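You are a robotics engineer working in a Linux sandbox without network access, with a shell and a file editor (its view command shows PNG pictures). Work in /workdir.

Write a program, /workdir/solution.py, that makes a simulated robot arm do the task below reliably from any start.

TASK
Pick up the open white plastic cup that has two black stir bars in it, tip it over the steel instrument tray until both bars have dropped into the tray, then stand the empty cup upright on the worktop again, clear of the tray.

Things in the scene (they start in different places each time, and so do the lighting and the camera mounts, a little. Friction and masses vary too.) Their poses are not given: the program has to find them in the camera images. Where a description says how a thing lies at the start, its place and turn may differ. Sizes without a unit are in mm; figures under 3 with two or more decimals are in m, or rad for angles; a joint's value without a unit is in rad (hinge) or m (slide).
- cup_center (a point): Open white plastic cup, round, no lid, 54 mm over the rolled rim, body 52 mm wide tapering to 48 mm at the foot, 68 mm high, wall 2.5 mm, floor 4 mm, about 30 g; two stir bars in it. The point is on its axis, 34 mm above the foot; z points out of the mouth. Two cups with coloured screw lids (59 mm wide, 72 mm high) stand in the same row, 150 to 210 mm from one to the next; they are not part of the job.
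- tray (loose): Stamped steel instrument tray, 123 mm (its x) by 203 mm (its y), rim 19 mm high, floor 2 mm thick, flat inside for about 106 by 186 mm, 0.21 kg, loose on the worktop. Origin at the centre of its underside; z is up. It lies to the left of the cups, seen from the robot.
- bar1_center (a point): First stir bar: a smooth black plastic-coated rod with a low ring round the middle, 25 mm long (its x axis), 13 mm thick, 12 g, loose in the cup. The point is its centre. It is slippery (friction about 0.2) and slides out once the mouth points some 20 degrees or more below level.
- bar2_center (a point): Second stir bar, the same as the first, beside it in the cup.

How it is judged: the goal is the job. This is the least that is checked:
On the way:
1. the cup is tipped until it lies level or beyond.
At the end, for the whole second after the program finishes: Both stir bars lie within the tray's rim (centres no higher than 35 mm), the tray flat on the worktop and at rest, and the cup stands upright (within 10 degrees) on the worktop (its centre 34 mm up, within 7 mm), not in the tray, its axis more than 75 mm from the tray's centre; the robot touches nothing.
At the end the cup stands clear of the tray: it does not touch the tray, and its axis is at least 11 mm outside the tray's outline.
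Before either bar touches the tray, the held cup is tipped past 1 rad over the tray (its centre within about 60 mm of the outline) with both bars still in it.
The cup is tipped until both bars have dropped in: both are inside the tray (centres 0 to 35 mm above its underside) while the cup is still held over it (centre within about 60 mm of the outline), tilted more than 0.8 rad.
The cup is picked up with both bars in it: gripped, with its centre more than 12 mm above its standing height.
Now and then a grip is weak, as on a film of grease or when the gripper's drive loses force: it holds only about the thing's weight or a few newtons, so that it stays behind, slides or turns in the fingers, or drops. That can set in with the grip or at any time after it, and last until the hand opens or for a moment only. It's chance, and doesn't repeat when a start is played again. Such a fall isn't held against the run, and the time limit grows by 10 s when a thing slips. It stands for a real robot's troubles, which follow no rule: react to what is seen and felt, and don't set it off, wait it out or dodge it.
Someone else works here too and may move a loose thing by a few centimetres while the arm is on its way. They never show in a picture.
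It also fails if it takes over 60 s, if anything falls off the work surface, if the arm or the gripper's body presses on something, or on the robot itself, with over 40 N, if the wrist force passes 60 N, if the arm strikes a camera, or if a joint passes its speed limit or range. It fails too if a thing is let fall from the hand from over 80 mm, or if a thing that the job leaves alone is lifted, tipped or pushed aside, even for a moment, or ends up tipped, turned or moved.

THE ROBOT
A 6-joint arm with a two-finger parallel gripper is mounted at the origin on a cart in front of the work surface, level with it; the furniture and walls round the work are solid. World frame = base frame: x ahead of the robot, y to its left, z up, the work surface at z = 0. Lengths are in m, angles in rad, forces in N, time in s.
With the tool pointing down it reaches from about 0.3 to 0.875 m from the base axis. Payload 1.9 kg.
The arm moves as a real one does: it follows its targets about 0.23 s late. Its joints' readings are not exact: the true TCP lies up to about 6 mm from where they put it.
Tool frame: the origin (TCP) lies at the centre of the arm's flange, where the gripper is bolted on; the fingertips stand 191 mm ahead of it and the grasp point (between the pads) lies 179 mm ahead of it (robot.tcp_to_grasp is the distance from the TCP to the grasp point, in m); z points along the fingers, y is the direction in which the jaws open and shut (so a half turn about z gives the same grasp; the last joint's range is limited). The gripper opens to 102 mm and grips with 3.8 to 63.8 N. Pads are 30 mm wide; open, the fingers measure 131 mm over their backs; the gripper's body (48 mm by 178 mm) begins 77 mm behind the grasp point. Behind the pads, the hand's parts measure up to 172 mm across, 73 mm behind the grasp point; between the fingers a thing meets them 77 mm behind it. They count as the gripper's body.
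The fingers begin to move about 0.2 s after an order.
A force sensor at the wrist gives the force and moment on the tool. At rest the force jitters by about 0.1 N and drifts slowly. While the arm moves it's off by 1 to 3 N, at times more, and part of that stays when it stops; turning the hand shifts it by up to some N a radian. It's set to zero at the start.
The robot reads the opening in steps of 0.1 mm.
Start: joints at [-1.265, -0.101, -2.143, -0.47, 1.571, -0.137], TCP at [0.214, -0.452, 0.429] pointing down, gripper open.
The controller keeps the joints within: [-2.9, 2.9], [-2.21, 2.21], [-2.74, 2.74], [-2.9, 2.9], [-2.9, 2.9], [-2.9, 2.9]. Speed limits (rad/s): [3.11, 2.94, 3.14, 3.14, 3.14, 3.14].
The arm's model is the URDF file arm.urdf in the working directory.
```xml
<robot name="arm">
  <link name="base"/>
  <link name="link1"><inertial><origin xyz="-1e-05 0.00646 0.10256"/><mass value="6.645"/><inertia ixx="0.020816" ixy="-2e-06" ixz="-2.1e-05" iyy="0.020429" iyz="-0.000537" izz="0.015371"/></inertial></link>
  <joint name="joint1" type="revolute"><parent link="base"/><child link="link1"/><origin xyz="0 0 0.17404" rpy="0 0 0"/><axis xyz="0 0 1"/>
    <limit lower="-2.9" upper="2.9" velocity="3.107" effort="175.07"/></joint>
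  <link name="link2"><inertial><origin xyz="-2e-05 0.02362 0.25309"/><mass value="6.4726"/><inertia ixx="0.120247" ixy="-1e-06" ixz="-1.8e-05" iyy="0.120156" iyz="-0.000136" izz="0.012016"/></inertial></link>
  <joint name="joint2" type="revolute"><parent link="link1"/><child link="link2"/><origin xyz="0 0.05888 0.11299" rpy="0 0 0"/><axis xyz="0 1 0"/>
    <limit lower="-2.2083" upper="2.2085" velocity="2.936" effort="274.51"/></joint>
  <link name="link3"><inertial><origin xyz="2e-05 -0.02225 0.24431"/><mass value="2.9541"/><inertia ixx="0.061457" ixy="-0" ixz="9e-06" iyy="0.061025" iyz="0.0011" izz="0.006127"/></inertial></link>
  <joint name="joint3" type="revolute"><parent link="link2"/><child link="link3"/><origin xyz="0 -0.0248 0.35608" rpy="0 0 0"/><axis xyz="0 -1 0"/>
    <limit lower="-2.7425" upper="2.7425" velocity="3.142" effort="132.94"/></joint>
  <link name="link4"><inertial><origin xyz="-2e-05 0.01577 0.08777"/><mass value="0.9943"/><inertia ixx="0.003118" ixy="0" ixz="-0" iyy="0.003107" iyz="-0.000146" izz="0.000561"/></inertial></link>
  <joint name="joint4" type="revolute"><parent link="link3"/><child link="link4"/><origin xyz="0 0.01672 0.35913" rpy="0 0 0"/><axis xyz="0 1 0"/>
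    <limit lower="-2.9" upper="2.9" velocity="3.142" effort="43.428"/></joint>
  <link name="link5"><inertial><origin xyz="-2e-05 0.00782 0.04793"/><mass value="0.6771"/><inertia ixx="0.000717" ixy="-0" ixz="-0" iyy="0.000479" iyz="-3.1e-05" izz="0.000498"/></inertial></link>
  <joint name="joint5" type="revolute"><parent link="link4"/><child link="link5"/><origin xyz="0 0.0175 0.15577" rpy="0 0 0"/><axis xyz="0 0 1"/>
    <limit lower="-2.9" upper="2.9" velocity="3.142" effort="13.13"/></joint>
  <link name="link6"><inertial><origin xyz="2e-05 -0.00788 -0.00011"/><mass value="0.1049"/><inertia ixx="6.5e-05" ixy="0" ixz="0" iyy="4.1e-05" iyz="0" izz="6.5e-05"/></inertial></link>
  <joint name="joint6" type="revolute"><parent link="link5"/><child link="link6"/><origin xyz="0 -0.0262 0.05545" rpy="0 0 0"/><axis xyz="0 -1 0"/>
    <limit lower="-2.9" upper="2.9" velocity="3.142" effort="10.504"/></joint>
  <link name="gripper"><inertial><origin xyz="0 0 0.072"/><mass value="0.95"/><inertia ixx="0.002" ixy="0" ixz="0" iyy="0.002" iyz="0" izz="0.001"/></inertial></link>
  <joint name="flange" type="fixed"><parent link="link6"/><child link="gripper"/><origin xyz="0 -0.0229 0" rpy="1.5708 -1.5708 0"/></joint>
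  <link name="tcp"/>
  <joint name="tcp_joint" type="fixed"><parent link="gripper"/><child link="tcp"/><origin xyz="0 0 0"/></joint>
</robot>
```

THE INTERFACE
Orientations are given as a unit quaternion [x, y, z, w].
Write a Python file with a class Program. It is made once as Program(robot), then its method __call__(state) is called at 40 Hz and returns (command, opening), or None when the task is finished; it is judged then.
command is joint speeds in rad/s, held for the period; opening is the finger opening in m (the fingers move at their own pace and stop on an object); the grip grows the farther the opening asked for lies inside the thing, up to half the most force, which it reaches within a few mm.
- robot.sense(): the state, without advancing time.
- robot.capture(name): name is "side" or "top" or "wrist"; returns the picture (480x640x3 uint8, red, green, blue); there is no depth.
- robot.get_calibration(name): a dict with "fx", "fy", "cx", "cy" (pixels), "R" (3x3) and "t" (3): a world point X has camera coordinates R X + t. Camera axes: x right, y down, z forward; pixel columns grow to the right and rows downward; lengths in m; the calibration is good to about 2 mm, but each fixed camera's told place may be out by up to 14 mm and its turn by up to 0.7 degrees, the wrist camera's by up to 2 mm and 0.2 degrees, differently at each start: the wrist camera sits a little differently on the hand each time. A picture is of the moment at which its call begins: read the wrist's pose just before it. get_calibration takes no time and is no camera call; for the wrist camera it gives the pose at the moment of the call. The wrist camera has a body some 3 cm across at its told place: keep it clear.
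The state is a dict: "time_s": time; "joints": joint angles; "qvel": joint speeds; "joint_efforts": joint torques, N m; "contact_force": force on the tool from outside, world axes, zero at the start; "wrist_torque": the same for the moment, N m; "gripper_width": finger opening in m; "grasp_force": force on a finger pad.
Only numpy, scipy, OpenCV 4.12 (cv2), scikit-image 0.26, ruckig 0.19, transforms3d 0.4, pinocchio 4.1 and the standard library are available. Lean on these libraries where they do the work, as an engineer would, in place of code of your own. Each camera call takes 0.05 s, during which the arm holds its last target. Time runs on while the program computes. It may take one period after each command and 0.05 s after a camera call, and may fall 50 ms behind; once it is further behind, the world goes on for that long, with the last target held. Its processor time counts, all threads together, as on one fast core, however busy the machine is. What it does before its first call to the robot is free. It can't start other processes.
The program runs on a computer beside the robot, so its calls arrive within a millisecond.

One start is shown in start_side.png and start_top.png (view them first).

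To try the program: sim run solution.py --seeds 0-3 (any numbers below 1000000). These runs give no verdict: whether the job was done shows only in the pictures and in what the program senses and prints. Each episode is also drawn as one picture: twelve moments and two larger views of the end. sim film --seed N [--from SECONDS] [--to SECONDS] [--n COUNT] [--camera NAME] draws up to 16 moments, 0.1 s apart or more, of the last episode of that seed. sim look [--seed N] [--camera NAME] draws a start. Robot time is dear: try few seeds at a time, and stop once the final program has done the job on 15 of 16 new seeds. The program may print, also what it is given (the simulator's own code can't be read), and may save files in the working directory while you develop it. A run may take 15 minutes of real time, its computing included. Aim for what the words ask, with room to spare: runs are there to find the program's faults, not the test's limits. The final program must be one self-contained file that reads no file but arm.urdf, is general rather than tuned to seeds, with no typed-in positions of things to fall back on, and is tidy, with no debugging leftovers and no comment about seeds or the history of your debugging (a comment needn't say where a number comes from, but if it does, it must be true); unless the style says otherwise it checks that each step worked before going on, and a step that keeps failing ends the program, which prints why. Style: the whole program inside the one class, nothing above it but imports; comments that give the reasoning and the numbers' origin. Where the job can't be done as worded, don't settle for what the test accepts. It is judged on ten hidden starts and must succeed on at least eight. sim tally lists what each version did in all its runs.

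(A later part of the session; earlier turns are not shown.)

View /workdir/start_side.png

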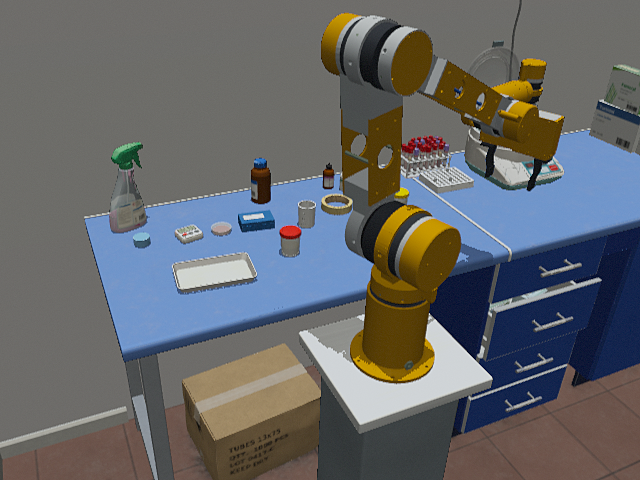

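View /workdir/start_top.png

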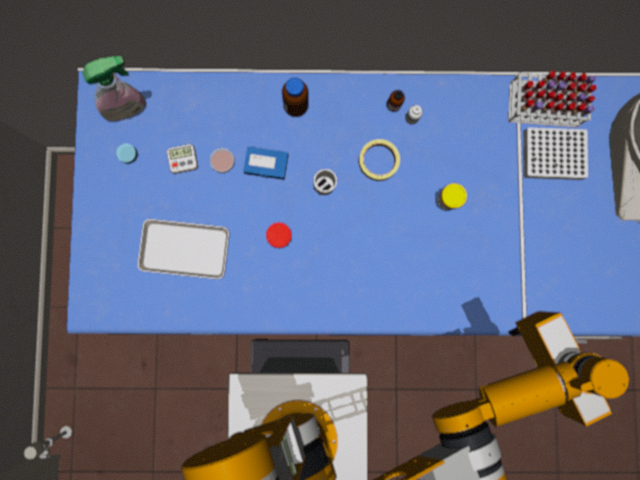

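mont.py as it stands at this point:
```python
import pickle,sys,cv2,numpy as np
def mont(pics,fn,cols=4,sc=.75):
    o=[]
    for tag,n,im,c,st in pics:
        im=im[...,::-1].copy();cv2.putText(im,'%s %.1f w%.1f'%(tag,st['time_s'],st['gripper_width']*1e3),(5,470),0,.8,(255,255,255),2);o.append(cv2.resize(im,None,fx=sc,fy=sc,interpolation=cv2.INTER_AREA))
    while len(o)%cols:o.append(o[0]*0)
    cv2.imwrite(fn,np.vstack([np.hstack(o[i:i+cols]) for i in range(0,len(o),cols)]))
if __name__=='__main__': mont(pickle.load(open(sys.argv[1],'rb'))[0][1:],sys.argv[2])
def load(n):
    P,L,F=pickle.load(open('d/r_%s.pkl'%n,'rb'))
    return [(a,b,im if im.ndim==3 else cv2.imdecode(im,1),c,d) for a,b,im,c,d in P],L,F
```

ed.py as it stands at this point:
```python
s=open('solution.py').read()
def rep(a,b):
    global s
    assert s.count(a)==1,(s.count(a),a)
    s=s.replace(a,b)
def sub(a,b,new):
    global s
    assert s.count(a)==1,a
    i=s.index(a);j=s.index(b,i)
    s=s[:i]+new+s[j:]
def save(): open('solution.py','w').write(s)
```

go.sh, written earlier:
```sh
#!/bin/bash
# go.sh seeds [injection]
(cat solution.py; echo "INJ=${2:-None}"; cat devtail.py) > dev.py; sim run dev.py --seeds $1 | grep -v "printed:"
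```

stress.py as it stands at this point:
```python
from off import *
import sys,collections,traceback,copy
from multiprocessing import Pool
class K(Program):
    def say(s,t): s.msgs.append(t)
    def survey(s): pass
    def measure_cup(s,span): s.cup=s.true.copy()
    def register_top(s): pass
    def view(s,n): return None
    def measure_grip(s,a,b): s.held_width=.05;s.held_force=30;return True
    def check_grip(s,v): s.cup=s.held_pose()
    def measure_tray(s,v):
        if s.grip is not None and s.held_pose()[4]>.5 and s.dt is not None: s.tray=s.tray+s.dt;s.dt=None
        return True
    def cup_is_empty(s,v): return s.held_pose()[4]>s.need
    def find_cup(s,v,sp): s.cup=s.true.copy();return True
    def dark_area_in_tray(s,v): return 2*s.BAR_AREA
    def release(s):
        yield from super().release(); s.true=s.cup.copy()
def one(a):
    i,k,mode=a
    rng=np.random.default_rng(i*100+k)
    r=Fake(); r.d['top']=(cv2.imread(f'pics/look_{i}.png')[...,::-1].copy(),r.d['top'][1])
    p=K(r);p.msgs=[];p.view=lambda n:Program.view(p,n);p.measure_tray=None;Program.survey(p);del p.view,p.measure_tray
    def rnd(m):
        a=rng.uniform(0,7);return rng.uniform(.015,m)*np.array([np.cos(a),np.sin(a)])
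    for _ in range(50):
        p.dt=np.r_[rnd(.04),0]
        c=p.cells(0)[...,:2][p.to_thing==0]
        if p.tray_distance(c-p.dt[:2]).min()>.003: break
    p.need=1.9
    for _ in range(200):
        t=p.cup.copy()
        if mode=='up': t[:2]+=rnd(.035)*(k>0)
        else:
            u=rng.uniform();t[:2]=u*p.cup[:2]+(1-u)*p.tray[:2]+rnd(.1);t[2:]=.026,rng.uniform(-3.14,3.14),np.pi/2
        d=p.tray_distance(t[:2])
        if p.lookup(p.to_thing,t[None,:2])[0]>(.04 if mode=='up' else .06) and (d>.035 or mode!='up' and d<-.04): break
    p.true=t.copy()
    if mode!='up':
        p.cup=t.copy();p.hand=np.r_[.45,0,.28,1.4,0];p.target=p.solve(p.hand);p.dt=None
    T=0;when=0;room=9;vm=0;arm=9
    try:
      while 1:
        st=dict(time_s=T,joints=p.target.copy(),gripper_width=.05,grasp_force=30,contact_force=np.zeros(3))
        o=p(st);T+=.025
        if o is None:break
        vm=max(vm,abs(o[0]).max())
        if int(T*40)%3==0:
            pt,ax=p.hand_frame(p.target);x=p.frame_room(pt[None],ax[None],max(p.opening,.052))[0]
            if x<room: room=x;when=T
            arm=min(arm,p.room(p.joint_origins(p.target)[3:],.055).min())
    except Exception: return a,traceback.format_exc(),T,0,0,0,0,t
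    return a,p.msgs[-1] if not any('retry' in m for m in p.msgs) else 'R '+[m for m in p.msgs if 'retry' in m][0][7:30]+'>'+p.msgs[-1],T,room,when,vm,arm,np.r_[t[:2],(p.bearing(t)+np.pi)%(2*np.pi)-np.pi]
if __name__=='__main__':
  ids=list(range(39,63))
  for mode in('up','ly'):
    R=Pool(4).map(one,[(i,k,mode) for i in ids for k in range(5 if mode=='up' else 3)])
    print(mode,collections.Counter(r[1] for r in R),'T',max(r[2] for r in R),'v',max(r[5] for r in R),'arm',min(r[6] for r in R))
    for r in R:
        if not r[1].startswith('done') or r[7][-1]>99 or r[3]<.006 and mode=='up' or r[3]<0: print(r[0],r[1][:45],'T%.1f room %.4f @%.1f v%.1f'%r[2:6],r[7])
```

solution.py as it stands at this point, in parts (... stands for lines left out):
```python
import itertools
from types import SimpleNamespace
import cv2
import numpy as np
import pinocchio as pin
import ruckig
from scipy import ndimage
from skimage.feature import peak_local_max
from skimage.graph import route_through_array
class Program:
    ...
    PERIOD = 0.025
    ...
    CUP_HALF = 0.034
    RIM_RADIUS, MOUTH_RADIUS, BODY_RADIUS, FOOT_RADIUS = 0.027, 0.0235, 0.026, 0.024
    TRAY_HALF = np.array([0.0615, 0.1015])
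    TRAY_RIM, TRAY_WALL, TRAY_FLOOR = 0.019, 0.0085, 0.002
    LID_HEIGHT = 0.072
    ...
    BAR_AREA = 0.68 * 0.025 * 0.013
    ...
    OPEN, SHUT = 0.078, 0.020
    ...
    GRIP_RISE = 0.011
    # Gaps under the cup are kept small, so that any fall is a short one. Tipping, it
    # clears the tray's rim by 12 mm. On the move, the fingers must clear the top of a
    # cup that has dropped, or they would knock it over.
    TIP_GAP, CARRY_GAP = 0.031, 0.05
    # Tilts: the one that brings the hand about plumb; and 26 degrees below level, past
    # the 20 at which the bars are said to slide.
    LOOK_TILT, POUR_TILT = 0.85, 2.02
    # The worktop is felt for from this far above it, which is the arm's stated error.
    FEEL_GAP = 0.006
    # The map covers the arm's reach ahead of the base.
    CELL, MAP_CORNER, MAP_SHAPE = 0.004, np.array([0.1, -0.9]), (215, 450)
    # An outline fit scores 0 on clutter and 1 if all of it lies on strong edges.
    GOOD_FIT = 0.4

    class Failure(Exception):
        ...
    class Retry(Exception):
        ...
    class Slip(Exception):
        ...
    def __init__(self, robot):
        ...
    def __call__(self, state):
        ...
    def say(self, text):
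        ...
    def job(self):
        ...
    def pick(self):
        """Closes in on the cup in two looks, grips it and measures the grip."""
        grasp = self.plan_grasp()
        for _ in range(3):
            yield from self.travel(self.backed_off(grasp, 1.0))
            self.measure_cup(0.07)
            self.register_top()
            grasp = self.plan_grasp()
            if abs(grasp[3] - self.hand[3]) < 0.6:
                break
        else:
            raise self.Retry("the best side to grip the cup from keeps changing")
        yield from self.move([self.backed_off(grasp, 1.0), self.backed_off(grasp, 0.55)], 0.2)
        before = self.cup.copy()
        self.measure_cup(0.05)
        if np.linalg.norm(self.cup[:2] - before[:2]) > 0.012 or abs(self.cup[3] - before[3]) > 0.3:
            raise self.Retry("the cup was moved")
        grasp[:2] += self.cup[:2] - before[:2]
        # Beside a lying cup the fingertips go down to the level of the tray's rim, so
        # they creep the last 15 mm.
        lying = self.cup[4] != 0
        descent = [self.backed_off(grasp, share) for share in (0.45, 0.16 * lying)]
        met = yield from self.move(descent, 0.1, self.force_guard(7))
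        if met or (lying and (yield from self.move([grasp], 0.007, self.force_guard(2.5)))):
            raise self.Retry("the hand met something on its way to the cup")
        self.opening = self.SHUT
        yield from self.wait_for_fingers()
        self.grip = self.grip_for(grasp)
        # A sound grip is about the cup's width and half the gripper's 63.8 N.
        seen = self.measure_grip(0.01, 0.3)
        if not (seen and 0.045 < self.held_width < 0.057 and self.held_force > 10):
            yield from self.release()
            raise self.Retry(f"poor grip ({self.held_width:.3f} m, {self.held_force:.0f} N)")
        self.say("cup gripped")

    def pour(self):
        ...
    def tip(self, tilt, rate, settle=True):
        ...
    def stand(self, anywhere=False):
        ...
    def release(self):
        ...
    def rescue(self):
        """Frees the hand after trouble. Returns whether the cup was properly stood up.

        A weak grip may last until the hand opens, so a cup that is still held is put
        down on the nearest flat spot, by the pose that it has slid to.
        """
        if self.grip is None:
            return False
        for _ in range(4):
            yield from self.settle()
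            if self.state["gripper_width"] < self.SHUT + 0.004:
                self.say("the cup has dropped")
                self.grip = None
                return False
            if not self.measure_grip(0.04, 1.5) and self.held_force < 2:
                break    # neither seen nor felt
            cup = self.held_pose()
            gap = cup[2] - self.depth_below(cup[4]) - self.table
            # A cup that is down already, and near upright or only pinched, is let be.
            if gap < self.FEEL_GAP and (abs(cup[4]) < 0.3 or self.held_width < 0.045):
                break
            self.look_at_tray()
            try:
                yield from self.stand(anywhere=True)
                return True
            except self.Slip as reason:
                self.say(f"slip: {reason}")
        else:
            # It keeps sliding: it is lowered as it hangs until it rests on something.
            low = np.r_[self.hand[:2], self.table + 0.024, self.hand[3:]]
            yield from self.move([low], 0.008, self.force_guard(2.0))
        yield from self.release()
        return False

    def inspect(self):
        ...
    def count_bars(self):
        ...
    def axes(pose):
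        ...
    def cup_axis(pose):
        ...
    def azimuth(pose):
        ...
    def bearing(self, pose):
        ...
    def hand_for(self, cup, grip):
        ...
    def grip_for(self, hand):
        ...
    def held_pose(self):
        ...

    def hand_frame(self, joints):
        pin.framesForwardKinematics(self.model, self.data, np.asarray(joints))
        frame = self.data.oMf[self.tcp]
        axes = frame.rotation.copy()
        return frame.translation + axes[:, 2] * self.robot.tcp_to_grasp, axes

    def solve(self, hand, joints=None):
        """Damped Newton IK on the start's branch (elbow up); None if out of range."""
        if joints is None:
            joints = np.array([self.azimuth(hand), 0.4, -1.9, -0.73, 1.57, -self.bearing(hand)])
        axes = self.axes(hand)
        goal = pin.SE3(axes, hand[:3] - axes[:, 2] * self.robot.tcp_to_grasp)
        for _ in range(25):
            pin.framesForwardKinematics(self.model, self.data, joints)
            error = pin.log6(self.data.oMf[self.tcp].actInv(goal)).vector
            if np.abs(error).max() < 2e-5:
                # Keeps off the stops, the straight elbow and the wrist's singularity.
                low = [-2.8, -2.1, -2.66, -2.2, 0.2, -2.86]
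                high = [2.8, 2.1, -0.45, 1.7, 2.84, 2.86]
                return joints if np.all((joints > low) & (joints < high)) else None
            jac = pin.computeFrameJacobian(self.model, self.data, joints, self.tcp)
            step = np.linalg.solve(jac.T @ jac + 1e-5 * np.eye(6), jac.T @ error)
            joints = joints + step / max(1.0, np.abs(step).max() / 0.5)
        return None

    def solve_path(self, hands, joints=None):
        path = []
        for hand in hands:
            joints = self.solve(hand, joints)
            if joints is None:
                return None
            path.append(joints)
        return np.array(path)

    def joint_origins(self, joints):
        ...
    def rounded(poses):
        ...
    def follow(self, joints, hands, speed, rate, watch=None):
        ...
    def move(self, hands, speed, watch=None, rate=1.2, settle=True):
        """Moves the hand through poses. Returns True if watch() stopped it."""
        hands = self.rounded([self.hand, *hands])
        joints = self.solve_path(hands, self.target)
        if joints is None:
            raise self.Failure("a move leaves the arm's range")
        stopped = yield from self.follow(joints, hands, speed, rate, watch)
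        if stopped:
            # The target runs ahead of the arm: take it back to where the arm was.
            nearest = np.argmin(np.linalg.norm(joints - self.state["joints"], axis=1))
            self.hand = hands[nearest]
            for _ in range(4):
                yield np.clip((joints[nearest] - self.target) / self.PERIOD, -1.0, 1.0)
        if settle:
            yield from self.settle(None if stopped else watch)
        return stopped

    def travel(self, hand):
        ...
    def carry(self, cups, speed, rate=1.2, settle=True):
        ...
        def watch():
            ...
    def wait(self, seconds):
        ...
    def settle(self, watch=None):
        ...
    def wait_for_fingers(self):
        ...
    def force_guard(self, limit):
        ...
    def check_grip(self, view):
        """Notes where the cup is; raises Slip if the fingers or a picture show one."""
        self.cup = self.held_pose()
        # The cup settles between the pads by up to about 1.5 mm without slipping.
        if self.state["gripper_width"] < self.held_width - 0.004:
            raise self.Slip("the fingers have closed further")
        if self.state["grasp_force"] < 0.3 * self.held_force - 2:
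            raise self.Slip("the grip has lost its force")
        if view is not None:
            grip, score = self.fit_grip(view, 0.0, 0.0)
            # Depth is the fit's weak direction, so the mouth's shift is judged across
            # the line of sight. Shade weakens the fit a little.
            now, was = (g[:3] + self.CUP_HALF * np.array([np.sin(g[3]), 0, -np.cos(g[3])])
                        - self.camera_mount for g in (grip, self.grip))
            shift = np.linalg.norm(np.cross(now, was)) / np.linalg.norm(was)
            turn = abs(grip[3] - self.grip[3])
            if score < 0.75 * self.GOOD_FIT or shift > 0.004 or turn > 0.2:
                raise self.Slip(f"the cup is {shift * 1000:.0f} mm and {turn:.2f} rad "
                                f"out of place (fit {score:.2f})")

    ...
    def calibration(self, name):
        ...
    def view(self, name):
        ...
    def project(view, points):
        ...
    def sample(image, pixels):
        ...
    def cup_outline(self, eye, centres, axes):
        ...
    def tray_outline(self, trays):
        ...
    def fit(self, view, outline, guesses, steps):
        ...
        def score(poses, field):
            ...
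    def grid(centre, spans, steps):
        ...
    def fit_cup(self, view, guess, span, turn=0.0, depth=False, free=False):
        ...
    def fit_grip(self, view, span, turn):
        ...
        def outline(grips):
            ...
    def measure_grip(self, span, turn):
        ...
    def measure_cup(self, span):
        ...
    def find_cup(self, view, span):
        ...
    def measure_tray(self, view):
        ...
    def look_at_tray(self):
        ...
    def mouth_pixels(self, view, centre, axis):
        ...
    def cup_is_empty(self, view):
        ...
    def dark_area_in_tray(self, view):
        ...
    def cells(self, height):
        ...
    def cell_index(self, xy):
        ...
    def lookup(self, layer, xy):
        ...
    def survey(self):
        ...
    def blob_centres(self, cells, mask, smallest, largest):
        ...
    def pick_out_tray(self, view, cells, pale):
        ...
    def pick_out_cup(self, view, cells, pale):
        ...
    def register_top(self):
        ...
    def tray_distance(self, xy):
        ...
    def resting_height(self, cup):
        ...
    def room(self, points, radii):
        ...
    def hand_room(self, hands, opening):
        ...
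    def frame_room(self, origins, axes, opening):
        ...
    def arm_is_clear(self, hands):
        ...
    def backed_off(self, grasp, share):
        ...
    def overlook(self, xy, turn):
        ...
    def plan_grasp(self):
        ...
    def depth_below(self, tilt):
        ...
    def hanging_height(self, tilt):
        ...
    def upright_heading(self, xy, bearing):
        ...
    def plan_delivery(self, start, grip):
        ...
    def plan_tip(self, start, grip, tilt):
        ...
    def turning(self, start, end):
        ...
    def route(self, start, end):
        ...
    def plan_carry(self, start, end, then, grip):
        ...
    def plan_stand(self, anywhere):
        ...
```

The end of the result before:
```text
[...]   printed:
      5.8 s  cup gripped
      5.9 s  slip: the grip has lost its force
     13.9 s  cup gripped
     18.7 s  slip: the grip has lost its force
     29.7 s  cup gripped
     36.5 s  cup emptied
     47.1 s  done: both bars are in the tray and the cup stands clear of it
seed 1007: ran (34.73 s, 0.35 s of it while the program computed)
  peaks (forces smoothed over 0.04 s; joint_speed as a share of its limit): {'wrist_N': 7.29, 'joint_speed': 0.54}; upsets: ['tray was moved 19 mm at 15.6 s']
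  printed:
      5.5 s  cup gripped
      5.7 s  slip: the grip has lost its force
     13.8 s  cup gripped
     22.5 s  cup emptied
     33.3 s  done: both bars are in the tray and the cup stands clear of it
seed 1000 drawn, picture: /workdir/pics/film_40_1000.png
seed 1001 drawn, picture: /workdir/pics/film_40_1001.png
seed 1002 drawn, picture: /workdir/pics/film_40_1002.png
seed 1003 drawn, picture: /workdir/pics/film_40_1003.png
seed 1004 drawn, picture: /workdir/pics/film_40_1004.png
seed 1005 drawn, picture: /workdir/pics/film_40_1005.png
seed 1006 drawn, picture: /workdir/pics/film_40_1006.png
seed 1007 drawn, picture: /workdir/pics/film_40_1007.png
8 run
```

```bash
cd /workdir; ./go.sh 1006-1007; ./go.sh 1001; cat > an.py <<'E'
import stress,numpy as np,traceback
from solution import Program
old=Program.move
def mv(s,hands,*a,**k):
    try: return (yield from old(s,hands,*a,**k))
    except s.Failure:
        print([f.name for f in traceback.extract_stack()][-6:], s.hand.round(2),np.array(hands)[[0,-1]].round(2),s.target.round(2));raise
Program.move=mv
for a in [(39,1),(44,2),(55,2)]: print(a);stress.one((*a,'ly'))
E
python an.py
```

```text
seed 1006: ran (44.28 s, 0.55 s of it while the program computed)
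  peaks (forces smoothed over 0.04 s; joint_speed as a share of its limit): {'wrist_N': 15.89, 'joint_speed': 0.54}; upsets: ['tray was moved 27 mm at 15.2 s']
      5.7 s  cup gripped
      5.8 s  slip: the grip has lost its force
     13.8 s  cup gripped
     15.3 s  slip: the grip has lost its force
     25.0 s  cup gripped
     31.9 s  cup emptied
    bar area 1.99
     42.7 s  done: both bars are in the tray and the cup stands clear of it
    d/r_ebbf.pkl cup [0.366 0.081 0.034 0.    0.   ] tray [ 0.417  0.25  -0.342] table -0.0004 minfit 0.56
      tray fits  6t:0.83(0) 9w:0.05(91) 9t:0.83(0) 14t:0.83(0) 16w:0.64(30) 25t:0.83(3) 28w:0.62(3) 34w:0.55(0) 43w:0.85(1)
seed 1007: ran (34.68 s, 0.45 s of it while the program computed)
  peaks (forces smoothed over 0.04 s; joint_speed as a share of its limit): {'wrist_N': 3.76, 'joint_speed': 0.54}; upsets: ['tray was moved 19 mm at 15.6 s']
      5.5 s  cup gripped
      5.6 s  slip: the grip has lost its force
     13.8 s  cup gripped
     22.5 s  cup emptied
    bar area 2.0
     33.1 s  done: both bars are in the tray and the cup stands clear of it
    d/r_7850.pkl cup [0.516 0.434 0.033 0.    0.   ] tray [0.388 0.392 0.156] table -0.0007 minfit 0.56
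      tray fits  6t:0.81(0) 9w:0.20(37) 9t:0.82(0) 14t:0.81(0) 19w:0.63(23) 25w:0.61(0) 33w:0.83(2)
seed 1006 drawn, picture: /workdir/pics/film_42_1006.png
seed 1007 drawn, picture: /workdir/pics/film_42_1007.png
2 run
seed 1001: ran (26.62 s, 0.3 s of it while the program computed)
  peaks (forces smoothed over 0.04 s; joint_speed as a share of its limit): {'wrist_N': 33.98, 'joint_speed': 0.54}; upsets: ['tray was moved 31 mm at 8.5 s']
      5.4 s  cup gripped
     14.6 s  cup emptied
    bar area 2.07
     25.1 s  done: both bars are in the tray and the cup stands clear of it
    d/r_595d.pkl cup [0.365 0.136 0.032 0.    0.   ] tray [0.484 0.214 0.243] table -0.0018 minfit 0.63
      tray fits  5t:0.84(1) 11w:0.69(32) 17w:0.62(0) 25w:0.86(1)
seed 1001 drawn, picture: /workdir/pics/film_43_1001.png
1 run
(39, 1)
['<module>', 'one', '__call__', 'job', 'pick', 'mv'] [ 0.42  0.05  0.13 -1.86 -0.6 ] [[ 0.42  0.05  0.13 -1.86 -0.6 ]
 [ 0.42  0.05  0.09 -1.86 -0.6 ]] [-0.38 -0.03 -2.64 -0.98  2.17  1.46]
(44, 2)
['<module>', 'one', '__call__', 'job', 'pick', 'mv'] [ 0.41 -0.09  0.14  0.89  1.  ] [[ 0.41 -0.09  0.14  0.89  1.  ]
 [ 0.43 -0.07  0.1   0.89  1.  ]] [-0.87  0.02 -2.65 -0.81  2.54 -1.91]
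(55, 2)
['<module>', 'one', '__call__', 'job', 'pick', 'mv'] [ 0.43 -0.02  0.14  1.07  1.  ] [[ 0.43 -0.02  0.14  1.07  1.  ]
 [ 0.44  0.01  0.1   1.07  1.  ]] [-0.69  0.04 -2.64 -0.83  2.54 -1.9 ]
```

```bash
cd /workdir; cat > an.py <<'E'
from mont import *
np.set_printoptions(precision=4,suppress=True,linewidth=200)
for n,ws in (('ebbf',[(5.3,6.6),(15.0,15.7)]),('7850',[(5.2,6.3)])):
    P,L,F=load(n)
    for a,b in ws:
        print(n)
        for st,q,h,o in L:
            if a<st['time_s']<b: print('%.2f'%st['time_s'],st['contact_force'].round(1),h[2].round(4),round(st['grasp_force'],1),st['gripper_width'],o)
P,L,F=load('595d')
f=np.array([np.linalg.norm(l[0]['contact_force']) for l in L]);i=f.argmax()
for st,q,h,o in L[i-16:i+24:2]: print('%.2f'%st['time_s'],st['contact_force'].round(1),h[2].round(4),round(st['grasp_force'],1),st['gripper_width'],round(o,4))
E
python an.py
```

```text
ebbf
5.32 [2.5 2.4 1.2] 0.0446 0.0 0.078033 0.02
5.34 [2.5 2.4 1.3] 0.0446 0.0 0.078033 0.02
5.37 [2.6 2.4 1.5] 0.0446 0.0 0.078033 0.02
5.39 [2.5 2.4 1.5] 0.0446 0.0 0.075813 0.02
5.42 [2.4 2.4 1.6] 0.0446 0.0 0.071484 0.02
5.44 [2.6 2.4 1.5] 0.0446 0.0 0.065823 0.02
5.47 [2.7 2.5 1.4] 0.0446 0.0 0.059496 0.02
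5.49 [3.9 2.4 2.4] 0.0446 0.7 0.052614 0.02
5.52 [2.3 2.3 0.5] 0.0446 31.7 0.050727 0.02
5.54 [2.6 2.3 1.3] 0.0446 31.7 0.050727 0.02
5.57 [3.  2.2 1.7] 0.0446 31.7 0.050727 0.02
5.59 [2.9 2.3 2. ] 0.0446 31.7 0.050727 0.02
5.62 [2.7 2.3 2.2] 0.0446 31.6 0.050727 0.02
5.64 [2.6 2.3 2.3] 0.0446 31.6 0.050727 0.02
5.67 [2.8 2.2 2.4] 0.0447 31.6 0.050727 0.02
5.79 [2.5 2.5 0.7] 0.0447 7.6 0.049728 0.02
5.82 [2.5 2.3 0.7] 0.045 7.5 0.049728 0.02
5.84 [2.5 2.4 0.7] 0.045 7.5 0.049728 0.078
5.98 [2.5 2.5 0.7] 0.045 7.4 0.049728 0.078
6.01 [2.6 2.4 0.7] 0.045 7.4 0.049728 0.078
6.03 [2.5 2.5 0.8] 0.045 7.4 0.049728 0.078
6.06 [2.6 2.4 0.7] 0.045 7.4 0.049728 0.078
6.08 [2.6 2.5 0.8] 0.045 7.4 0.049728 0.078
6.11 [2.5 2.4 0.8] 0.045 7.4 0.049728 0.078
6.13 [2.5 2.5 0.7] 0.045 7.4 0.049728 0.078
6.16 [2.6 2.5 0.8] 0.045 7.4 0.049728 0.078
6.18 [2.7 2.4 1.4] 0.045 0.0 0.051948 0.078
6.21 [2.5 2.5 1.4] 0.045 0.0 0.056277 0.078
6.23 [2.6 2.5 1.5] 0.045 0.0 0.061938 0.078
6.26 [2.5 2.5 1.3] 0.045 0.0 0.068043 0.078
6.28 [2.5 2.4 1.4] 0.045 0.0 0.07215 0.078
6.31 [2.6 2.4 1.3] 0.045 0.0 0.074481 0.078
6.33 [2.6 2.4 1.2] 0.045 0.0 0.075924 0.078
6.36 [2.5 2.5 1.2] 0.045 0.0 0.076812 0.078
6.38 [2.5 2.4 1.3] 0.045 0.0 0.077256 0.078
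6.41 [2.5 2.5 1.3] 0.045 0.0 0.077589 0.078
6.43 [2.6 2.4 1.3] 0.045 0.0 0.0777 0.078
6.46 [2.6 2.4 1.2] 0.045 0.0 0.077811 0.078
6.48 [2.6 2.4 1.2] 0.045 0.0 0.077922 0.078
6.51 [2.7 2.4 1.2] 0.045 0.0 0.077922 0.078
6.53 [2.6 2.5 1.2] 0.045 0.0 0.077922 0.078
6.56 [2.5 2.5 1.2] 0.045 0.0 0.078033 0.078
6.58 [2.5 2.4 1.2] 0.0451 0.0 0.078033 0.078
ebbf
15.01 [1.2 2.6 1.3] 0.0942 31.9 0.049506 0.02
15.03 [1.1 1.6 1.1] 0.0942 31.9 0.049506 0.02
15.11 [1.9 3.6 1. ] 0.0942 31.9 0.049506 0.02
15.13 [1.7 3.7 1.8] 0.0942 31.9 0.049506 0.02
15.16 [1.3 3.9 1.3] 0.0942 31.9 0.049506 0.02
15.18 [2.2 2.8 1.2] 0.0942 31.9 0.049506 0.02
15.21 [2.1 2.7 1. ] 0.0942 31.9 0.049506 0.02
15.23 [2.2 2.5 1. ] 0.0942 31.9 0.049506 0.02
15.26 [2.1 1.9 0.5] 0.0942 13.4 0.049617 0.02
15.28 [2.3 1.8 0.3] 0.0942 5.7 0.049839 0.02
15.36 [2.2 3.7 0. ] 0.0942 3.0 0.050061 0.02
15.38 [1.7 4.5 0.1] 0.0942 32.1 0.049617 0.02
15.41 [2.7 4.5 0.4] 0.0942 31.9 0.049617 0.02
15.43 [2.  4.4 1.1] 0.0942 31.9 0.049617 0.02
15.46 [2.3 4.  1.1] 0.0942 31.9 0.049617 0.02
15.48 [2.5 4.5 0.8] 0.0942 31.9 0.049617 0.02
15.51 [2.  4.6 1. ] 0.0942 31.9 0.049617 0.02
15.53 [2.7 4.1 0.8] 0.0942 31.9 0.049617 0.02
15.56 [2.2 3.9 1. ] 0.0942 31.9 0.049617 0.02
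15.58 [2.5 3.9 1. ] 0.0942 31.9 0.049617 0.02
15.61 [2.6 3.3 0.9] 0.0942 31.9 0.049617 0.02
15.63 [2.5 3.1 0.7] 0.0942 31.9 0.049617 0.02
15.66 [2.5 3.5 0.5] 0.0942 31.9 0.049617 0.02
15.68 [2.2 3.4 0.6] 0.0942 31.9 0.049617 0.02
7850
5.22 [-0.1  0.7  0.5] 0.0443 0.0 0.078033 0.02
5.24 [-0.3  0.6  0.5] 0.0443 0.0 0.075813 0.02
5.27 [-0.2  0.6  0.3] 0.0443 0.0 0.071484 0.02
5.29 [-0.2  0.7  0.4] 0.0443 0.0 0.065823 0.02
5.32 [-0.4  0.5  0.3] 0.0443 0.0 0.059496 0.02
5.34 [-2.6  1.3  1.6] 0.0443 1.4 0.052614 0.02
5.37 [-0.1  0.5 -0.1] 0.0443 31.7 0.050727 0.02
5.39 [0.1 0.6 0.4] 0.0443 31.6 0.050727 0.02
5.42 [-0.3  0.6  0.7] 0.0443 31.6 0.050727 0.02
5.44 [-0.4  0.7  0.9] 0.0443 31.6 0.050727 0.02
5.47 [-0.7  0.7  1. ] 0.0443 31.6 0.050727 0.02
5.49 [-0.7  0.7  1.2] 0.0443 31.6 0.050727 0.02
5.52 [-0.7  0.7  1.2] 0.0443 31.6 0.050727 0.02
5.64 [-0.4  0.3  0.3] 0.0443 3.2 0.049839 0.078
5.81 [-0.3  0.4  0.4] 0.0443 3.0 0.049839 0.078
5.83 [-0.2  0.5  0.4] 0.0443 3.0 0.049839 0.078
5.86 [-0.3  0.4  0.4] 0.0443 3.0 0.049839 0.078
5.88 [-0.3  0.4  0.4] 0.0443 3.0 0.049839 0.078
5.91 [-0.3  0.4  0.2] 0.0443 3.0 0.049839 0.078
5.93 [-0.2  0.4  0.3] 0.0443 3.0 0.049839 0.078
5.96 [-0.3  0.3  0.4] 0.0443 3.0 0.049839 0.078
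5.98 [-0.3  0.4  0.4] 0.0443 3.0 0.049839 0.078
6.01 [-0.4  0.6  0.4] 0.0443 0.0 0.052059 0.078
6.03 [-0.3  0.5  0.4] 0.0443 0.0 0.056388 0.078
6.06 [-0.3  0.7  0.4] 0.0443 0.0 0.062049 0.078
6.08 [-0.3  0.5  0.4] 0.0443 0.0 0.068154 0.078
6.11 [-0.5  0.5  0.6] 0.0443 0.0 0.07215 0.078
6.13 [-0.3  0.5  0.5] 0.0443 0.0 0.074592 0.078
6.16 [-0.3  0.5  0.4] 0.0443 0.0 0.075924 0.078
6.18 [-0.4  0.6  0.5] 0.0443 0.0 0.076812 0.078
6.21 [-0.3  0.6  0.5] 0.0443 0.0 0.077256 0.078
6.23 [-0.4  0.5  0.5] 0.0443 0.0 0.077589 0.078
6.26 [-0.4  0.5  0.4] 0.0443 0.0 0.0777 0.078
6.28 [-0.3  0.5  0.5] 0.0443 0.0 0.077811 0.078
21.67 [-0.7 -2.5 -1.4] 0.0429 31.8 0.049506 0.02
21.72 [-0.6 -2.5 -1.4] 0.0427 31.8 0.049506 0.02
21.77 [-1.3 -3.2  0.4] 0.0426 31.7 0.049506 0.02
21.82 [-5.8 -7.1 11.9] 0.0426 31.6 0.049506 0.02
21.87 [-9.2 -9.5 19.2] 0.0426 31.5 0.049506 0.078
21.92 [-11.3 -10.4  23. ] 0.0426 31.5 0.049506 0.078
21.97 [-12.8 -11.3  26. ] 0.0426 31.5 0.049506 0.078
22.02 [-13.9 -12.   28.3] 0.0426 31.4 0.049506 0.078
22.07 [-14.6 -12.4  29.8] 0.0426 31.4 0.049506 0.078
22.12 [-0.4 -2.9 -0.9] 0.0426 0.0 0.056055 0.078
22.17 [-0.5 -2.6 -1.2] 0.0426 0.0 0.067821 0.078
22.22 [-0.8 -2.6 -1.2] 0.0426 0.0 0.074481 0.078
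22.27 [-0.7 -2.6 -1.1] 0.0426 0.0 0.076812 0.078
22.32 [-0.8 -2.5 -1.1] 0.0426 0.0 0.077589 0.078
22.37 [-0.8 -2.6 -0.9] 0.0426 0.0 0.077811 0.078
22.42 [-0.7 -2.5 -1.1] 0.0426 0.0 0.077922 0.078
22.47 [-0.7 -2.6 -1. ] 0.0426 0.0 0.078033 0.078
22.52 [-0.7 -2.5 -1.1] 0.0429 0.0 0.078033 0.078
22.57 [-0.8 -2.6 -1.1] 0.0439 0.0 0.078033 0.078
22.62 [-0.7 -2.4 -1. ] 0.0462 0.0 0.078033 0.078
```

```bash
cd /workdir; python - <<'E'
from ed import *
rep('''    # The worktop is felt for''','''    # A pad's reading can fall to 3 N on a cup that is still well held, so only less
    # than half that counts as a grip without force.
    LEAST_FORCE = 1.5
    # The worktop is felt for''')
rep('''        # A sound grip is about the cup's width and half the gripper's 63.8 N.
''','')
rep("and self.held_force > 10):","and self.held_force > self.LEAST_FORCE):")
rep('''if self.state["grasp_force"] < 0.3 * self.held_force - 2:''','''if self.state["grasp_force"] < self.LEAST_FORCE < self.held_force:''')
rep("and self.held_force < 2:","and self.held_force < self.LEAST_FORCE:")
sub("            nearest = np.argmin(","        if settle:",'''            fine = ndimage.zoom(np.hstack([joints, hands]), (20, 1), order=1, mode="nearest")
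            was = fine[np.argmin(np.linalg.norm(fine[:, :6] - self.state["joints"], axis=1))]
            self.hand = was[6:]
            for _ in range(4):
                yield np.clip((was[:6] - self.target) / self.PERIOD, -1.0, 1.0)
''')
rep("def solve(self, hand, joints=None):","def solve(self, hand, joints=None, slack=0.0):")
rep('''                low = [-2.8, -2.1, -2.66, -2.2, 0.2, -2.86]
                high = [2.8, 2.1, -0.45, 1.7, 2.84, 2.86]
''','''                low = np.array([-2.8, -2.1, -2.66, -2.2, 0.2, -2.83]) - slack
                high = np.array([2.8, 2.1, -0.45, 1.7, 2.82, 2.83]) + slack
''')
rep("def solve_path(self, hands, joints=None):","def solve_path(self, hands, joints=None, slack=0.0):")
rep("joints = self.solve(hand, joints)","joints = self.solve(hand, joints, slack)")
rep("        joints = self.solve_path(hands, self.target)\n","        # Plans are checked at fewer poses, so the move itself gets a little more range.\n        joints = self.solve_path(hands, self.target, slack=0.05)\n")
save()
E
awk 'length>100{print FNR}' solution.py; sed -i 's/ids=list(range(39,63))/ids=list(range(1,13))+list(range(15,63))/' stress.py; OMP_NUM_THREADS=1 python stress.py | grep -v "no room to grip.*T0"; ./go.sh 1007
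```

```text
up Counter({'done: both bars are in the tray and the cup stands clear of it': 299, 'stopped: there is no room to grip the cup and pour from it': 1}) T 25.049999999999645 v 1.6999841615828437 arm 0.007456071427935564
(10, 2, 'up') done: both bars are in the tray and the cup s T19.2 room 0.0054 @3.8 v1.7 [ 0.5676  0.0867 -0.1516]
(37, 2, 'up') stopped: there is no room to grip the cup and T1.4 room 0.0536 @1.0 v1.4 [ 0.5902 -0.1383  0.2301]
(45, 1, 'up') done: both bars are in the tray and the cup s T20.0 room 0.0029 @3.7 v1.7 [ 0.5474  0.0895 -0.1621]
ly Counter({'done: both bars are in the tray and the cup stands clear of it': 165, 'stopped: there is no room to grip the cup and pour from it': 11, 'stopped: there is no free spot for the cup': 4}) T 41.7999999999987 v 1.6999855551251208 arm -0.005962078773059924
(29, 2, 'ly') stopped: there is no free spot for the cup T6.9 room 0.0181 @6.5 v1.7 [ 0.646  -0.2985 -1.495 ]
(35, 1, 'ly') stopped: there is no free spot for the cup T6.3 room 0.0181 @5.9 v1.7 [ 0.3613 -0.1043 -0.5986]
(39, 2, 'ly') stopped: there is no free spot for the cup T6.7 room 0.0181 @6.2 v1.7 [ 0.3601 -0.0915 -1.502 ]
(62, 2, 'ly') stopped: there is no free spot for the cup T5.7 room 0.0195 @5.2 v1.6 [0.3656 0.035  1.2137]
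seed 1007: ran (26.12 s, 0.23 s of it while the program computed)
  peaks (forces smoothed over 0.04 s; joint_speed as a share of its limit): {'wrist_N': 3.83, 'joint_speed': 0.54}; upsets: ['tray was moved 19 mm at 7.2 s']
      5.5 s  cup gripped
     14.2 s  cup emptied
    bar area 1.89
     24.7 s  done: both bars are in the tray and the cup stands clear of it
    d/r_7850.pkl cup [0.517 0.432 0.034 0.    0.   ] tray [0.388 0.392 0.156] table -0.0004 minfit 0.53
      tray fits  5t:0.81(0) 11w:0.59(23) 16w:0.61(0) 25w:0.84(1)
seed 1007 drawn, picture: /workdir/pics/film_44_1007.png
1 run
```

```bash
cd /workdir; sim run solution.py --seeds 2000-2007 | grep -v -E "printed:|drawn"
```

```text
seed 2000: ran (28.52 s, 0.54 s of it while the program computed)
  peaks (forces smoothed over 0.04 s; joint_speed as a share of its limit): {'wrist_N': 18.9, 'joint_speed': 0.54}; upsets: ['tray was moved 18 mm at 7.5 s']
      5.9 s  cup gripped
     14.7 s  cup emptied
     27.2 s  done: both bars are in the tray and the cup stands clear of it
seed 2001: ran (26.75 s, 0.2 s of it while the program computed)
  peaks (forces smoothed over 0.04 s; joint_speed as a share of its limit): {'wrist_N': 11.32, 'joint_speed': 0.54}
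      5.5 s  cup gripped
     14.8 s  cup emptied
     25.3 s  done: both bars are in the tray and the cup stands clear of it
seed 2002: ran (25.74 s, 0.24 s of it while the program computed)
  peaks (forces smoothed over 0.04 s; joint_speed as a share of its limit): {'wrist_N': 7.65, 'joint_speed': 0.54}
      5.5 s  cup gripped
     13.4 s  cup emptied
     24.3 s  done: both bars are in the tray and the cup stands clear of it
seed 2003: ran (27.12 s, 0.28 s of it while the program computed)
  peaks (forces smoothed over 0.04 s; joint_speed as a share of its limit): {'wrist_N': 11.66, 'joint_speed': 0.54}
      5.5 s  cup gripped
     15.2 s  cup emptied
     25.7 s  done: both bars are in the tray and the cup stands clear of it
seed 2004: ran (27.45 s, 0.25 s of it while the program computed)
  peaks (forces smoothed over 0.04 s; joint_speed as a share of its limit): {'wrist_N': 11.55, 'joint_speed': 0.54}; upsets: ['tray was moved 35 mm at 9.0 s']
      5.4 s  cup gripped
     15.4 s  cup emptied
     26.0 s  done: both bars are in the tray and the cup stands clear of it
seed 2005: ran (34.73 s, 0.23 s of it while the program computed)
  peaks (forces smoothed over 0.04 s; joint_speed as a share of its limit): {'wrist_N': 14.31, 'joint_speed': 0.54}; upsets: ['tray was moved 27 mm at 17.4 s']
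      5.3 s  cup gripped
      5.4 s  slip: the grip has lost its force
     13.3 s  cup gripped
     23.3 s  cup emptied
     33.3 s  done: both bars are in the tray and the cup stands clear of it
seed 2006: ran (26.76 s, 0.18 s of it while the program computed)
  peaks (forces smoothed over 0.04 s; joint_speed as a share of its limit): {'wrist_N': 5.92, 'joint_speed': 0.5}; upsets: ['tray was moved 24 mm at 7.3 s']
      5.5 s  cup gripped
     14.0 s  cup emptied
     25.3 s  done: both bars are in the tray and the cup stands clear of it
seed 2007: ran (24.47 s, 0.2 s of it while the program computed)
  peaks (forces smoothed over 0.04 s; joint_speed as a share of its limit): {'wrist_N': 16.38, 'joint_speed': 0.54}; upsets: ['tray was moved 34 mm at 4.6 s']
      5.5 s  cup gripped
     12.4 s  cup emptied
     23.0 s  done: both bars are in the tray and the cup stands clear of it
8 run
```

```bash
cd /workdir; sim run solution.py --seeds 2008-2015 | grep -v -E "printed:|drawn"; python - <<'E'
import glob,cv2,numpy as np
o=[]
for s in range(2000,2016):
    im=cv2.imread(glob.glob(f'/workdir/pics/film_*_{s}.png')[0])[675:]
    a=cv2.resize(np.hstack([im[:330,60:600],im[40:370,660:1140]]),None,fx=.64,fy=.64,interpolation=cv2.INTER_AREA);cv2.putText(a,str(s),(5,200),0,.7,(255,255,255),2);o.append(a)
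o+=[o[0]*0]*2
cv2.imwrite('/workdir/m1.png',np.vstack([np.hstack(o[i:i+3]) for i in range(0,18,3)]))
E
```

View /workdir/m1.png

```text
seed 2008: ran (28.03 s, 0.18 s of it while the program computed)
  peaks (forces smoothed over 0.04 s; joint_speed as a share of its limit): {'wrist_N': 5.36, 'joint_speed': 0.54}
      5.4 s  cup gripped
     15.2 s  cup emptied
     26.6 s  done: both bars are in the tray and the cup stands clear of it
seed 2009: ran (27.6 s, 0.28 s of it while the program computed)
  peaks (forces smoothed over 0.04 s; joint_speed as a share of its limit): {'wrist_N': 20.16, 'joint_speed': 0.54}; upsets: ['tray was moved 31 mm at 8.0 s']
      5.5 s  cup gripped
     14.8 s  cup emptied
     26.1 s  done: both bars are in the tray and the cup stands clear of it
seed 2010: ran (28.84 s, 0.42 s of it while the program computed)
  peaks (forces smoothed over 0.04 s; joint_speed as a share of its limit): {'wrist_N': 7.65, 'joint_speed': 0.54}
      5.7 s  cup gripped
     15.9 s  cup emptied
     27.4 s  done: both bars are in the tray and the cup stands clear of it
seed 2011: ran (26.02 s, 0.29 s of it while the program computed)
  peaks (forces smoothed over 0.04 s; joint_speed as a share of its limit): {'wrist_N': 18.84, 'joint_speed': 0.54}; upsets: ['tray was moved 30 mm at 8.5 s']
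      5.5 s  cup gripped
     14.5 s  cup emptied
     24.6 s  done: both bars are in the tray and the cup stands clear of it
seed 2012: ran (29.79 s, 0.34 s of it while the program computed)
  peaks (forces smoothed over 0.04 s; joint_speed as a share of its limit): {'wrist_N': 13.6, 'joint_speed': 0.54}
      5.5 s  cup gripped
     16.9 s  cup emptied
     28.3 s  done: both bars are in the tray and the cup stands clear of it
seed 2013: ran (35.96 s, 0.28 s of it while the program computed)
  peaks (forces smoothed over 0.04 s; joint_speed as a share of its limit): {'wrist_N': 6.99, 'joint_speed': 0.54}; upsets: ['tray was moved 24 mm at 18.1 s']
      5.3 s  cup gripped
      6.3 s  slip: the cup is 4 mm and 0.12 rad out of place (fit 0.78)
     15.3 s  cup gripped
     24.3 s  cup emptied
     34.5 s  done: both bars are in the tray and the cup stands clear of it
seed 2014: ran (26.67 s, 0.28 s of it while the program computed)
  peaks (forces smoothed over 0.04 s; joint_speed as a share of its limit): {'wrist_N': 14.24, 'joint_speed': 0.54}; upsets: ['tray was moved 28 mm at 8.2 s']
      5.4 s  cup gripped
     14.4 s  cup emptied
     25.2 s  done: both bars are in the tray and the cup stands clear of it
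seed 2015: ran (27.69 s, 0.37 s of it while the program computed)
  peaks (forces smoothed over 0.04 s; joint_speed as a share of its limit): {'wrist_N': 14.09, 'joint_speed': 0.54}; upsets: ['tray was moved 31 mm at 8.3 s']
      5.7 s  cup gripped
     14.3 s  cup emptied
     26.3 s  done: both bars are in the tray and the cup stands clear of it
8 run
```

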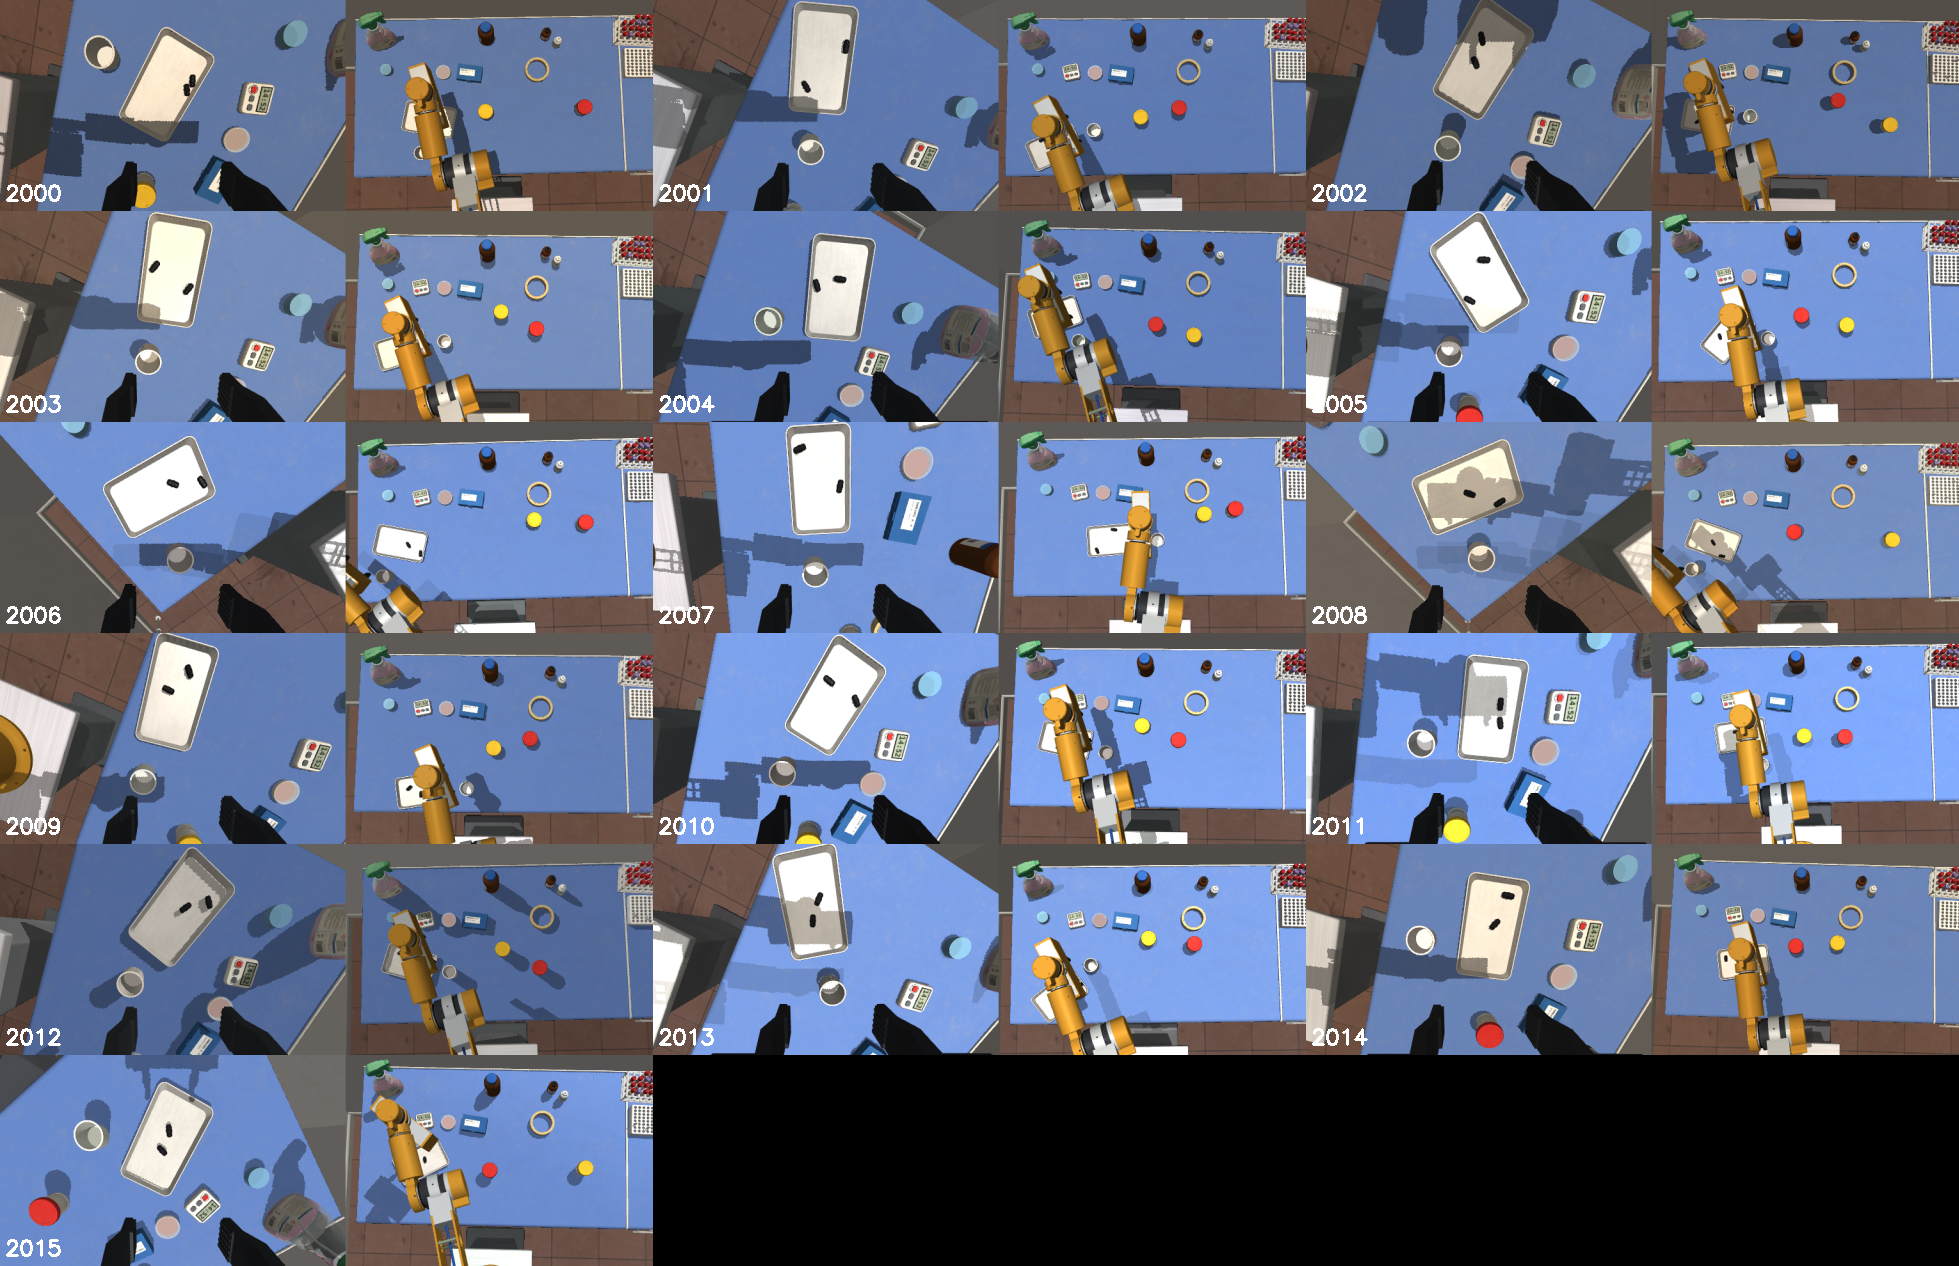

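```bash
cd /workdir; python - <<'E'
import glob,cv2,numpy as np,subprocess
def lids(im):
    h=cv2.cvtColor(im,cv2.COLOR_BGR2HSV);o=[]
    for m in (((h[...,0]<7)|(h[...,0]>170)),(h[...,0]>21)&(h[...,0]<36)):
        n,L,S,C=cv2.connectedComponentsWithStats((m&(h[...,1]>150)&(h[...,2]>70)).astype(np.uint8))
        o.append([C[i] for i in range(1,n) if 330<S[i,4]<620 and 19<S[i,2]<29 and 19<S[i,3]<29 and 120<C[i][1]<280])
    return o
for s in range(2000,2016):
    f=subprocess.run(f'sim look --seed {s} --camera top',shell=True,capture_output=True,text=True).stdout.split()[-1]
    a=lids(cv2.resize(cv2.imread(f),(600,450),interpolation=cv2.INTER_AREA));b=lids(cv2.imread(glob.glob(f'pics/film_*_{s}.png')[0])[675:,600:])
    print(s,[round(min(np.linalg.norm(p-q) for p in x for q in y)*2.35,1) if x and y else None for x,y in zip(a,b)])
E
sim tally solution.py | tail -12; mkdir -p dev_files; mv an*.py dev.py devtail.py ed.py go.sh m?.png mont.py off.py probe.py proto.py seg.py show.py stress.py d dev_files/; rm -rf __pycache__; ls; grep -n -i -E "seed|debug" solution.py
```

```text
2000 [np.float64(14.7), np.float64(21.4)]
2001 [np.float64(18.8), np.float64(21.6)]
2002 [np.float64(19.2), np.float64(14.3)]
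2003 [np.float64(17.6), np.float64(20.5)]
2004 [np.float64(20.2), np.float64(16.4)]
2005 [np.float64(21.2), np.float64(17.3)]
2006 [np.float64(15.3), np.float64(18.7)]
2007 [np.float64(16.6), np.float64(17.8)]
2008 [np.float64(21.5), np.float64(14.8)]
2009 [np.float64(18.6), np.float64(20.8)]
2010 [np.float64(18.9), np.float64(22.0)]
2011 [np.float64(18.2), np.float64(21.4)]
2012 [np.float64(16.6), np.float64(20.6)]
2013 [np.float64(18.2), np.float64(22.0)]
2014 [np.float64(22.1), np.float64(19.4)]
2015 [np.float64(21.0), np.float64(14.3)]
version 11, dev.py: 6 runs, on seeds 14-19; peak wrist force 16 N, highest fall 28 mm, largest shift of a thing to be left alone 0 mm
version 12, dev.py: 1 runs, on seeds 20; peak wrist force 24 N, highest fall 10 mm, largest shift of a thing to be left alone 0 mm
version 13, dev.py: 1 runs, on seeds 21; peak wrist force 14 N, highest fall 15 mm, largest shift of a thing to be left alone 0 mm
version 14, dev.py: 1 runs, on seeds 22; peak wrist force 61 N, highest fall 16 mm, largest shift of a thing to be left alone 0 mm
version 15, dev.py: 1 runs, on seeds 23; peak wrist force 24 N, highest fall 20 mm, largest shift of a thing to be left alone 0 mm
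version 16, dev.py: 1 runs, on seeds 22; peak wrist force 29 N, highest fall 18 mm, largest shift of a thing to be left alone 0 mm
version 17, dev.py: 1 runs, on seeds 24; peak wrist force 24 N, highest fall 12 mm, largest shift of a thing to be left alone 0 mm
version 18, dev.py: 1 runs, on seeds 24; peak wrist force 16 N, highest fall 12 mm, largest shift of a thing to be left alone 0 mm
version 19, solution.py: 8 runs, on seeds 1000-1007; peak wrist force 35 N, highest fall 24 mm, largest shift of a thing to be left alone 0 mm
version 20, dev.py: 3 runs, on seeds 1001,1006-1007; peak wrist force 34 N, highest fall 24 mm, largest shift of a thing to be left alone 0 mm
version 21, dev.py: 1 runs, on seeds 1007; peak wrist force 4 N, highest fall 13 mm, largest shift of a thing to be left alone 0 mm
version 22, solution.py as it stands: 16 runs, on seeds 2000-2015; peak wrist force 20 N, highest fall 24 mm, largest shift of a thing to be left alone 0 mm
arm.urdf
dev_files
pics
solution.py
start_side.png
start_top.png
```

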